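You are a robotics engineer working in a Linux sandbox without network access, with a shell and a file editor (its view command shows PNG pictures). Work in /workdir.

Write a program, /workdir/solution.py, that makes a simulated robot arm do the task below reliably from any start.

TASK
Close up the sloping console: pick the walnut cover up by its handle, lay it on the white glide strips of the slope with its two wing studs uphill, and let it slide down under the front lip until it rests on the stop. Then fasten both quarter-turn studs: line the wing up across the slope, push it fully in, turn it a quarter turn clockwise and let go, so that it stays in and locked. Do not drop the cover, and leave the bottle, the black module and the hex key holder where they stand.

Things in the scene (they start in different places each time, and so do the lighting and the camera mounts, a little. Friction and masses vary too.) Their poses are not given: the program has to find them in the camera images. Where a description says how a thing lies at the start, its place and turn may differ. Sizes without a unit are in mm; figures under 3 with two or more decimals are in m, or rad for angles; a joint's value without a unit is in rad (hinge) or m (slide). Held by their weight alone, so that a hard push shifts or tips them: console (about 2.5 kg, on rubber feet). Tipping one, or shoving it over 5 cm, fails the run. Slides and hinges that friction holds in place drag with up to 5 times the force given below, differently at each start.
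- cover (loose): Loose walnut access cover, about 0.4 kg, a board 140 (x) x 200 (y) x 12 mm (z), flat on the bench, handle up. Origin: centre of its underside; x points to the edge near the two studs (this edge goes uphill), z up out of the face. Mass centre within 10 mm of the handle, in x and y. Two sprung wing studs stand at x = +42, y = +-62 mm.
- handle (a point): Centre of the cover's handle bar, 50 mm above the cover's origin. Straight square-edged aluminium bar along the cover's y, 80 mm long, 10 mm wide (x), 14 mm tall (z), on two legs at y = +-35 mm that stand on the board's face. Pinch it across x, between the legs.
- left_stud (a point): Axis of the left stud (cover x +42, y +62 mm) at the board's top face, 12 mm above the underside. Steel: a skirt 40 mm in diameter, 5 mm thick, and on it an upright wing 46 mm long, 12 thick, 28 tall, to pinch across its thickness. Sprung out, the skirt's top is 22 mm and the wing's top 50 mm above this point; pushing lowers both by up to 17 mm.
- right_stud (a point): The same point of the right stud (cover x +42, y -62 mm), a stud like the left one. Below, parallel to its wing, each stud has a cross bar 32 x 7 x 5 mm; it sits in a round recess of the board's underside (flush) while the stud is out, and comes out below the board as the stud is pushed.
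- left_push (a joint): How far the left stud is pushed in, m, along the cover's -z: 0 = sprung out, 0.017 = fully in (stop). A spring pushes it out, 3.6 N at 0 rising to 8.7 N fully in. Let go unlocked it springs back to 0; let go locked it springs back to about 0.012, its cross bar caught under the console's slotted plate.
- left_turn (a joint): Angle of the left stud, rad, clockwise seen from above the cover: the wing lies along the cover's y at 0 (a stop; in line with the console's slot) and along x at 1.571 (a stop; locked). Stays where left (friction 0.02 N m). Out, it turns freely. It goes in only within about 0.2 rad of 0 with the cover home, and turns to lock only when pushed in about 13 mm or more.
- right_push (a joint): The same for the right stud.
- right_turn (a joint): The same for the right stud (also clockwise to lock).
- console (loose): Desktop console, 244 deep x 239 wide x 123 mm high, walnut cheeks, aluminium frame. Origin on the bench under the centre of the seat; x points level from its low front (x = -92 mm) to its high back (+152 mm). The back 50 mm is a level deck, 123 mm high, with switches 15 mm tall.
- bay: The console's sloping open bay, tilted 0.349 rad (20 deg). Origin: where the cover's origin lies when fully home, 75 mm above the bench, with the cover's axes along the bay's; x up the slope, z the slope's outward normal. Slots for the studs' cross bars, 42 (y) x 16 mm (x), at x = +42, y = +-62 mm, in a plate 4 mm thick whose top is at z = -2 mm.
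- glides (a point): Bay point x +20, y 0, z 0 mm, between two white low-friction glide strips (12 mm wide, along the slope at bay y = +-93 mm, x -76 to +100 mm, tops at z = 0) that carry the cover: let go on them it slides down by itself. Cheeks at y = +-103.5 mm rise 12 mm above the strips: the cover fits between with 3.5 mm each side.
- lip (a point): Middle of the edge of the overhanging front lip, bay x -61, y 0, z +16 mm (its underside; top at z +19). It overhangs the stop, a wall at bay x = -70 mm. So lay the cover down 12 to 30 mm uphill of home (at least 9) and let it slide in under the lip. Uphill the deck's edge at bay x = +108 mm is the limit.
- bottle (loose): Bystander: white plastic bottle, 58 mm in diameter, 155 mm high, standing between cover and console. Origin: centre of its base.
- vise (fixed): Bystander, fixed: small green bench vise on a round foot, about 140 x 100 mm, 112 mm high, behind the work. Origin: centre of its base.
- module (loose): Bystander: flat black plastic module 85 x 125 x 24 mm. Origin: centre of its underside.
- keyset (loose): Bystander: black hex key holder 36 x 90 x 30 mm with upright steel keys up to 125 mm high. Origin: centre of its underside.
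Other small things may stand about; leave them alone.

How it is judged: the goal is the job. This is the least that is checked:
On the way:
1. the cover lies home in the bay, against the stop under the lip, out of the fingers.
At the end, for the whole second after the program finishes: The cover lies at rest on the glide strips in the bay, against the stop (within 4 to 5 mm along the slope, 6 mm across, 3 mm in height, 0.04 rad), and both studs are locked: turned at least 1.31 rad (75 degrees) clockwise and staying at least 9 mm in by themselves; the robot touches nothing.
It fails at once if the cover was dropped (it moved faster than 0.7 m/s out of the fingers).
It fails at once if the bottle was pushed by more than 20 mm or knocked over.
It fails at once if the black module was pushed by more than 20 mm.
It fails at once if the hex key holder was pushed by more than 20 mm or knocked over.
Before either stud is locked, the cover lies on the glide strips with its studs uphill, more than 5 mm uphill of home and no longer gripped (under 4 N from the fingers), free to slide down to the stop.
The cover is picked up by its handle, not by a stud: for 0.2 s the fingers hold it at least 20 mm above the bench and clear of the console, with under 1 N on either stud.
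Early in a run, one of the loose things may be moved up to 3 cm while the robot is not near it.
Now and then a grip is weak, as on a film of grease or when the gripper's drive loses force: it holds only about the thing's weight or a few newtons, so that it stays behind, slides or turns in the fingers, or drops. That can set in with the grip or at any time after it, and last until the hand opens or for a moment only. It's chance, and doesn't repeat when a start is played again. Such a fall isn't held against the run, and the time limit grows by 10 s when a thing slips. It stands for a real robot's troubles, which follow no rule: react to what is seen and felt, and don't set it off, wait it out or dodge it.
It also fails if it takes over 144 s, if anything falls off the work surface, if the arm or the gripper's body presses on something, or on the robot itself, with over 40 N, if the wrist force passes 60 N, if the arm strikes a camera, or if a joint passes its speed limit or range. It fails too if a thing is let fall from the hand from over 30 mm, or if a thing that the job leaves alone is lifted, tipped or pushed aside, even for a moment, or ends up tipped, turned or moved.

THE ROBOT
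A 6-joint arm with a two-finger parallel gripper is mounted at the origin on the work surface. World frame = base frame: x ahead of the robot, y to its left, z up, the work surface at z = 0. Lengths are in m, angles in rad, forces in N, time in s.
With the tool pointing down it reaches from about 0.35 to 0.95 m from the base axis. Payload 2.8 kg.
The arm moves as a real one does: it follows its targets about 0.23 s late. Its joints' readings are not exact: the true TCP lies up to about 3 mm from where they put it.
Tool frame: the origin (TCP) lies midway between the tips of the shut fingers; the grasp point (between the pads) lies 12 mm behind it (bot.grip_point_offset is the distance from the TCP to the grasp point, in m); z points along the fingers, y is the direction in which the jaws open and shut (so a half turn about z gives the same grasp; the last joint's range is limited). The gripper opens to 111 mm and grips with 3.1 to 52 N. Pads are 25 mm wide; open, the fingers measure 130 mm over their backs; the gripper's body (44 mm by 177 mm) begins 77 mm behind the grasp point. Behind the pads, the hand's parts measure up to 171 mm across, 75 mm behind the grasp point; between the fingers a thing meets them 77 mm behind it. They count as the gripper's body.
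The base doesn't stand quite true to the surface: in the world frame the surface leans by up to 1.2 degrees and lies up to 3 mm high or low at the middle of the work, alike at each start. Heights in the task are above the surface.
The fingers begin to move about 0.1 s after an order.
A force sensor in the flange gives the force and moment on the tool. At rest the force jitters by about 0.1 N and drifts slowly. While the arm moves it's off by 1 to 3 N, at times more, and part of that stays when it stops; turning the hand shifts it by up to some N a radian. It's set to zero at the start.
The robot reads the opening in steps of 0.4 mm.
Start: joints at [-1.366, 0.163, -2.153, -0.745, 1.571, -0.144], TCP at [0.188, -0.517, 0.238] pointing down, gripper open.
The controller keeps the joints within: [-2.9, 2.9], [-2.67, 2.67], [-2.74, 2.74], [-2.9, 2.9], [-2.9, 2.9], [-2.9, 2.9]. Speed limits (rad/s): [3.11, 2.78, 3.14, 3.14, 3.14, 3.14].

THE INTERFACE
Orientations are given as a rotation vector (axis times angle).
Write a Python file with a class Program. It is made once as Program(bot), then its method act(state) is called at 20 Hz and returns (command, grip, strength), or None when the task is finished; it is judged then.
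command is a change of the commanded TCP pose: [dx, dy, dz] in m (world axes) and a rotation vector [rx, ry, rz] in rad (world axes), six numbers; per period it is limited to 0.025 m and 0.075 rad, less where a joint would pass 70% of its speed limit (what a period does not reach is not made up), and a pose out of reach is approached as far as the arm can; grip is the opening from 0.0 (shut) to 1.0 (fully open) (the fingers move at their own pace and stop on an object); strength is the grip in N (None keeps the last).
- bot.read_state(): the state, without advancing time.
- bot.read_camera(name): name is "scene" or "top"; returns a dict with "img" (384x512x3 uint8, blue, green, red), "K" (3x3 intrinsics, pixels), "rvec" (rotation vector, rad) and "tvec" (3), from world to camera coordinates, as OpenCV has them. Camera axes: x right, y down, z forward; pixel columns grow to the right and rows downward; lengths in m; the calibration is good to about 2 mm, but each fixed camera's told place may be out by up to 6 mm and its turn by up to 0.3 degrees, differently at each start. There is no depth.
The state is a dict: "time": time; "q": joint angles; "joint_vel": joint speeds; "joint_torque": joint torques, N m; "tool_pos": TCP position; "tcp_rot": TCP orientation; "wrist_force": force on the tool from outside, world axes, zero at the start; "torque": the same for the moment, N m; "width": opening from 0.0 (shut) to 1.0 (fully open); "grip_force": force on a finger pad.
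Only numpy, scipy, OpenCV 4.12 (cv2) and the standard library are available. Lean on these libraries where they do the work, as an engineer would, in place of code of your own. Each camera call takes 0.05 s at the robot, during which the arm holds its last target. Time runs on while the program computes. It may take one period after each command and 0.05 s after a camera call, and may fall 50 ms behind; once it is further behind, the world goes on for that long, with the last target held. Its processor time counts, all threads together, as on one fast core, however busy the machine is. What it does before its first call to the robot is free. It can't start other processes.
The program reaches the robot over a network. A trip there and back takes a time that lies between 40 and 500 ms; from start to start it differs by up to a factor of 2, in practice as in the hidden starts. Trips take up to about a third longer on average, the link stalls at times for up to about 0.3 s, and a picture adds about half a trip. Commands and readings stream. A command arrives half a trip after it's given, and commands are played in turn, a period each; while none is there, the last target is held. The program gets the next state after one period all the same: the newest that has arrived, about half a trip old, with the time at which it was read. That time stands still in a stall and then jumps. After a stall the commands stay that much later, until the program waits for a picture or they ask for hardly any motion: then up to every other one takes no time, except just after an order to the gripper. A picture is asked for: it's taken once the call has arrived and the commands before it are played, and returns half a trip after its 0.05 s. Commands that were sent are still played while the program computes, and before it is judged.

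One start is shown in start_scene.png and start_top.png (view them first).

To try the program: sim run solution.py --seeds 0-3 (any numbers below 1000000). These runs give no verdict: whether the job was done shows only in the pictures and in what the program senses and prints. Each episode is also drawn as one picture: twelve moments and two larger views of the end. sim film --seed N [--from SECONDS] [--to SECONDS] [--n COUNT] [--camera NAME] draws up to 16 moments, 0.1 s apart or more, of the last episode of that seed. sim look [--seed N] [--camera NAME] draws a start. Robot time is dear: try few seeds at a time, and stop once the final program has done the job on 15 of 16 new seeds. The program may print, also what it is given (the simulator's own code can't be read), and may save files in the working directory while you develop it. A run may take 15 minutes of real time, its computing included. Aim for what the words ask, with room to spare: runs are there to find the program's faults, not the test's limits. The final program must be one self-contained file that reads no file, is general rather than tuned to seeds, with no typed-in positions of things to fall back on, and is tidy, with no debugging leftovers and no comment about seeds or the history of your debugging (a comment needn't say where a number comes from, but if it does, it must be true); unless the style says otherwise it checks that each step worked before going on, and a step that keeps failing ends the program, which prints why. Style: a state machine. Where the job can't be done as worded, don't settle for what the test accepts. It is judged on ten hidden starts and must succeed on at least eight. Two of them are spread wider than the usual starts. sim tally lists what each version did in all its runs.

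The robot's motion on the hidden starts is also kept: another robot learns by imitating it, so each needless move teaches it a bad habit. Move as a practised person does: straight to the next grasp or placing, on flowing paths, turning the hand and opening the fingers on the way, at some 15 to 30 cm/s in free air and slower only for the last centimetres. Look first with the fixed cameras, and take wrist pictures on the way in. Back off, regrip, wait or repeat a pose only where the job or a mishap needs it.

View /workdir/start_scene.png

View /workdir/start_top.png

```bash
cd /workdir; ls -la; sim --help; sim run --help; sim look --help; sim film --help; nproc; python3 -V; python3 -c "import scipy, numpy; print(scipy.__version__, numpy.__version__)"
```

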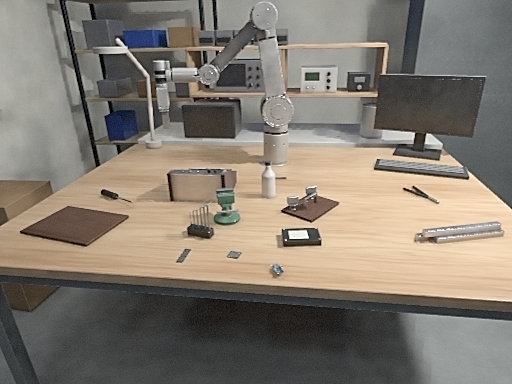

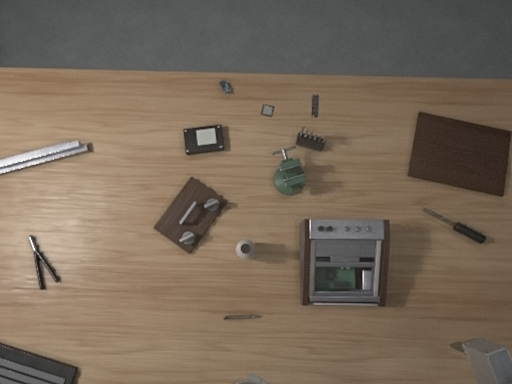

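```text
total 520
drwxr-xr-x  3 agent agent   4096 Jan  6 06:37 .
drwxr-xr-x 23 root  root    4096 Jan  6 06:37 ..
drwxr-xr-x  2 agent agent   4096 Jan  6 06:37 pics
-rw-r--r--  1 agent agent 283234 Jan  1  1970 start_scene.png
-rw-r--r--  1 agent agent 231722 Jan  1  1970 start_top.png
usage: sim [-h] {run,look,film,tally} ...

positional arguments:
  {run,look,film,tally}

options:
  -h, --help            show this help message and exit
usage: sim run [-h] [--seeds SEEDS] [--film] program

positional arguments:
  program

options:
  -h, --help     show this help message and exit
  --seeds SEEDS
  --film
usage: sim look [-h] [--seed SEED] [--camera CAMERA]

options:
  -h, --help       show this help message and exit
  --seed SEED
  --camera CAMERA
usage: sim film [-h] [--seed SEED] [--from START] [--to STOP] [--n N]
                [--camera CAMERA]

options:
  -h, --help       show this help message and exit
  --seed SEED
  --from START
  --to STOP
  --n N
  --camera CAMERA
4
Python 3.13.15
1.16.1 2.3.5
```

```bash
cd /workdir; mkdir -p dev data; cat > dev/grab.py <<'E'
import numpy as np, pickle, time, os
class Program:
    def __init__(s, bot):
        s.bot=bot
    def act(s, st):
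        d={'st':st,'off':s.bot.grip_point_offset}
        for c in ('top','scene'):
            d[c]=[s.bot.read_camera(c) for i in range(2)]
        n=len(os.listdir('/workdir/data'))
        pickle.dump(d,open('/workdir/data/g%d_%d.pkl'%(time.time_ns(),os.getpid()),'wb'))
        print(st, [a for a in dir(s.bot) if a[0]!='_'], s.bot.read_state()['time'])
        for c in ('top','scene'): print({k:v for k,v in d[c][0].items() if k!='img'})
        return None
E
time sim run dev/grab.py --seeds 0-3; ls data pics
```

```text
seed 0: ran (4.49 s)
  peaks (forces smoothed over 0.04 s; joint_speed as a share of its limit): {'wrist_N': 0.02, 'joint_speed': 0.0}
  printed:
    {'time': 0.0, 'q': array([-1.36641053,  0.16307216, -2.15381863, -0.74448847,  1.57079645,
           -0.14442087]), 'joint_vel': array([ 4.99588341e-04, -5.81666065e-05, -1.11968522e-03, -1.73335291e-04,
           -7.16752363e-04,  7.30251107e-05]), 'joint_torque': array([ 1.05891819e-01, -2.25384002e+01,  1.67389205e+01, -4.37601176e+00,
            8.71789891e-03,  1.61209561e-03]), 'tool_pos': array([ 0.18787037, -0.51644164,  0.23784525]), 'tcp_rot': array([-2.57230614e+00,  1.80164499e+00,  1.83570544e-03]), 'wrist_force': array([0., 0., 0.]), 'torque': array([-5.07420205e-05, -7.13956440e-04,  4.31879676e-04]), 'grip_force': 0.0, 'width': 0.9996575342465752} ['MotionError', 'grip_point_offset', 'read_camera', 'read_state'] 2.9667
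    {'K': array([[381.76326902,   0.        , 253.18924815],
           [  0.        , 381.76326902, 195.04817724],
           [  0.        ,   0.        ,   1.        ]]), 'rvec': array([ 2.11393754, -2.13151526,  0.18130217]), 'tvec': array([-0.01425236,  0.6217758 ,  1.10969504])}
    {'K': array([[357.02731752,   0.        , 259.07205225],
           [  0.        , 357.02731752, 195.29699257],
           [  0.        ,   0.        ,   1.        ]]), 'rvec': array([ 1.41393437,  1.65106186, -1.03241664]), 'tvec': array([ 0.08587671, -0.18219139,  1.93441482])}
seed 1: ran (4.41 s)
  peaks (forces smoothed over 0.04 s; joint_speed as a share of its limit): {'wrist_N': 0.02, 'joint_speed': 0.0}
  printed:
    {'time': 0.0, 'q': array([-1.36640082,  0.16308106, -2.15383217, -0.74449814,  1.5707992 ,
           -0.14439518]), 'joint_vel': array([-0.00021633,  0.00044651, -0.00096699,  0.00021445,  0.00127544,
            0.00097636]), 'joint_torque': array([ 1.06772238e-01, -2.25437241e+01,  1.67409300e+01, -4.37540882e+00,
            1.32043165e-02,  3.76888056e-03]), 'tool_pos': array([ 0.18787507, -0.51643513,  0.23783608]), 'tcp_rot': array([-2.57228295e+00,  1.80165938e+00,  1.84738101e-03]), 'wrist_force': array([0., 0., 0.]), 'torque': array([0.00827516, 0.00551646, 0.00311817]), 'grip_force': 0.0, 'width': 0.9996575342465752} ['MotionError', 'grip_point_offset', 'read_camera', 'read_state'] 2.7833
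    {'K': array([[381.76326902,   0.        , 253.18924815],
           [  0.        , 381.76326902, 195.04817724],
           [  0.        ,   0.        ,   1.        ]]), 'rvec': array([ 2.06807266, -2.16122046,  0.18148939]), 'tvec': array([0.02278499, 0.61739468, 1.1287209 ])}
    {'K': array([[357.02731752,   0.        , 259.07205225],
           [  0.        , 357.02731752, 195.29699257],
           [  0.        ,   0.        ,   1.        ]]), 'rvec': array([ 1.41635367,  1.61754696, -1.03135499]), 'tvec': array([ 0.06494578, -0.18175582,  1.92327918])}
seed 2: ran (4.23 s)
  peaks (forces smoothed over 0.04 s; joint_speed as a share of its limit): {'wrist_N': 0.02, 'joint_speed': 0.0}
  printed:
    {'time': 0.0, 'q': array([-1.36638775,  0.1630814 , -2.15382593, -0.74448938,  1.57078863,
           -0.14438739]), 'joint_vel': array([-0.00034544, -0.00019987,  0.00057543,  0.00063107,  0.0007738 ,
           -0.00068822]), 'joint_torque': array([ 1.05906404e-01, -2.25473028e+01,  1.67387619e+01, -4.37609270e+00,
            9.08629398e-03, -2.93642667e-03]), 'tool_pos': array([ 0.1878796 , -0.51643404,  0.23783696]), 'tcp_rot': array([-2.57229241e+00,  1.80165587e+00,  1.86203051e-03]), 'wrist_force': array([0., 0., 0.]), 'torque': array([-0.00012703,  0.0012022 ,  0.00090657]), 'grip_force': 0.0, 'width': 0.9996575342465752} ['MotionError', 'grip_point_offset', 'read_camera', 'read_state'] 2.7167
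    {'K': array([[381.76326902,   0.        , 253.18924815],
           [  0.        , 381.76326902, 195.04817724],
           [  0.        ,   0.        ,   1.        ]]), 'rvec': array([ 2.14857922, -2.11438336,  0.21141806]), 'tvec': array([-0.02767284,  0.62450115,  1.13445519])}
    {'K': array([[357.02731752,   0.        , 259.07205225],
           [  0.        , 357.02731752, 195.29699257],
           [  0.        ,   0.        ,   1.        ]]), 'rvec': array([ 1.42927714,  1.64415723, -1.06339605]), 'tvec': array([ 0.10740117, -0.19498133,  1.94599308])}
seed 3: ran (4.48 s)
  peaks (forces smoothed over 0.04 s; joint_speed as a share of its limit): {'wrist_N': 0.02, 'joint_speed': 0.0}
  printed:
    {'time': 0.0, 'q': array([-1.36639717,  0.16307965, -2.15383562, -0.74449048,  1.57081227,
           -0.1444003 ]), 'joint_vel': array([-5.15933447e-04,  7.81279121e-04,  3.03731001e-05,  8.37156804e-04,
           -5.80350078e-05, -4.45103142e-04]), 'joint_torque': array([ 1.02508346e-01, -2.25533155e+01,  1.67378472e+01, -4.37153781e+00,
            1.10021492e-02, -5.94116991e-04]), 'tool_pos': array([ 0.18787925, -0.51643058,  0.23783353]), 'tcp_rot': array([-2.57227760e+00,  1.80163884e+00,  1.84438374e-03]), 'wrist_force': array([0., 0., 0.]), 'torque': array([-0.00651457,  0.00102036,  0.00496622]), 'grip_force': 0.0, 'width': 0.9996575342465752} ['MotionError', 'grip_point_offset', 'read_camera', 'read_state'] 2.9333
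    {'K': array([[381.76326902,   0.        , 253.18924815],
           [  0.        , 381.76326902, 195.04817724],
           [  0.        ,   0.        ,   1.        ]]), 'rvec': array([ 2.15482462, -2.10895291,  0.14201179]), 'tvec': array([-0.00579313,  0.60310779,  1.15173318])}
    {'K': array([[357.02731752,   0.        , 259.07205225],
           [  0.        , 357.02731752, 195.29699257],
           [  0.        ,   0.        ,   1.        ]]), 'rvec': array([ 1.42421142,  1.64394399, -1.04615359]), 'tvec': array([ 0.10309805, -0.19645206,  1.94446242])}
4 run
data:
g1799217489283521053_880.pkl
g1799217489677032935_883.pkl
g1799217489680216837_881.pkl
g1799217489715891282_884.pkl

pics:

real	0m5.554s
user	0m0.017s
sys	0m0.014s
```

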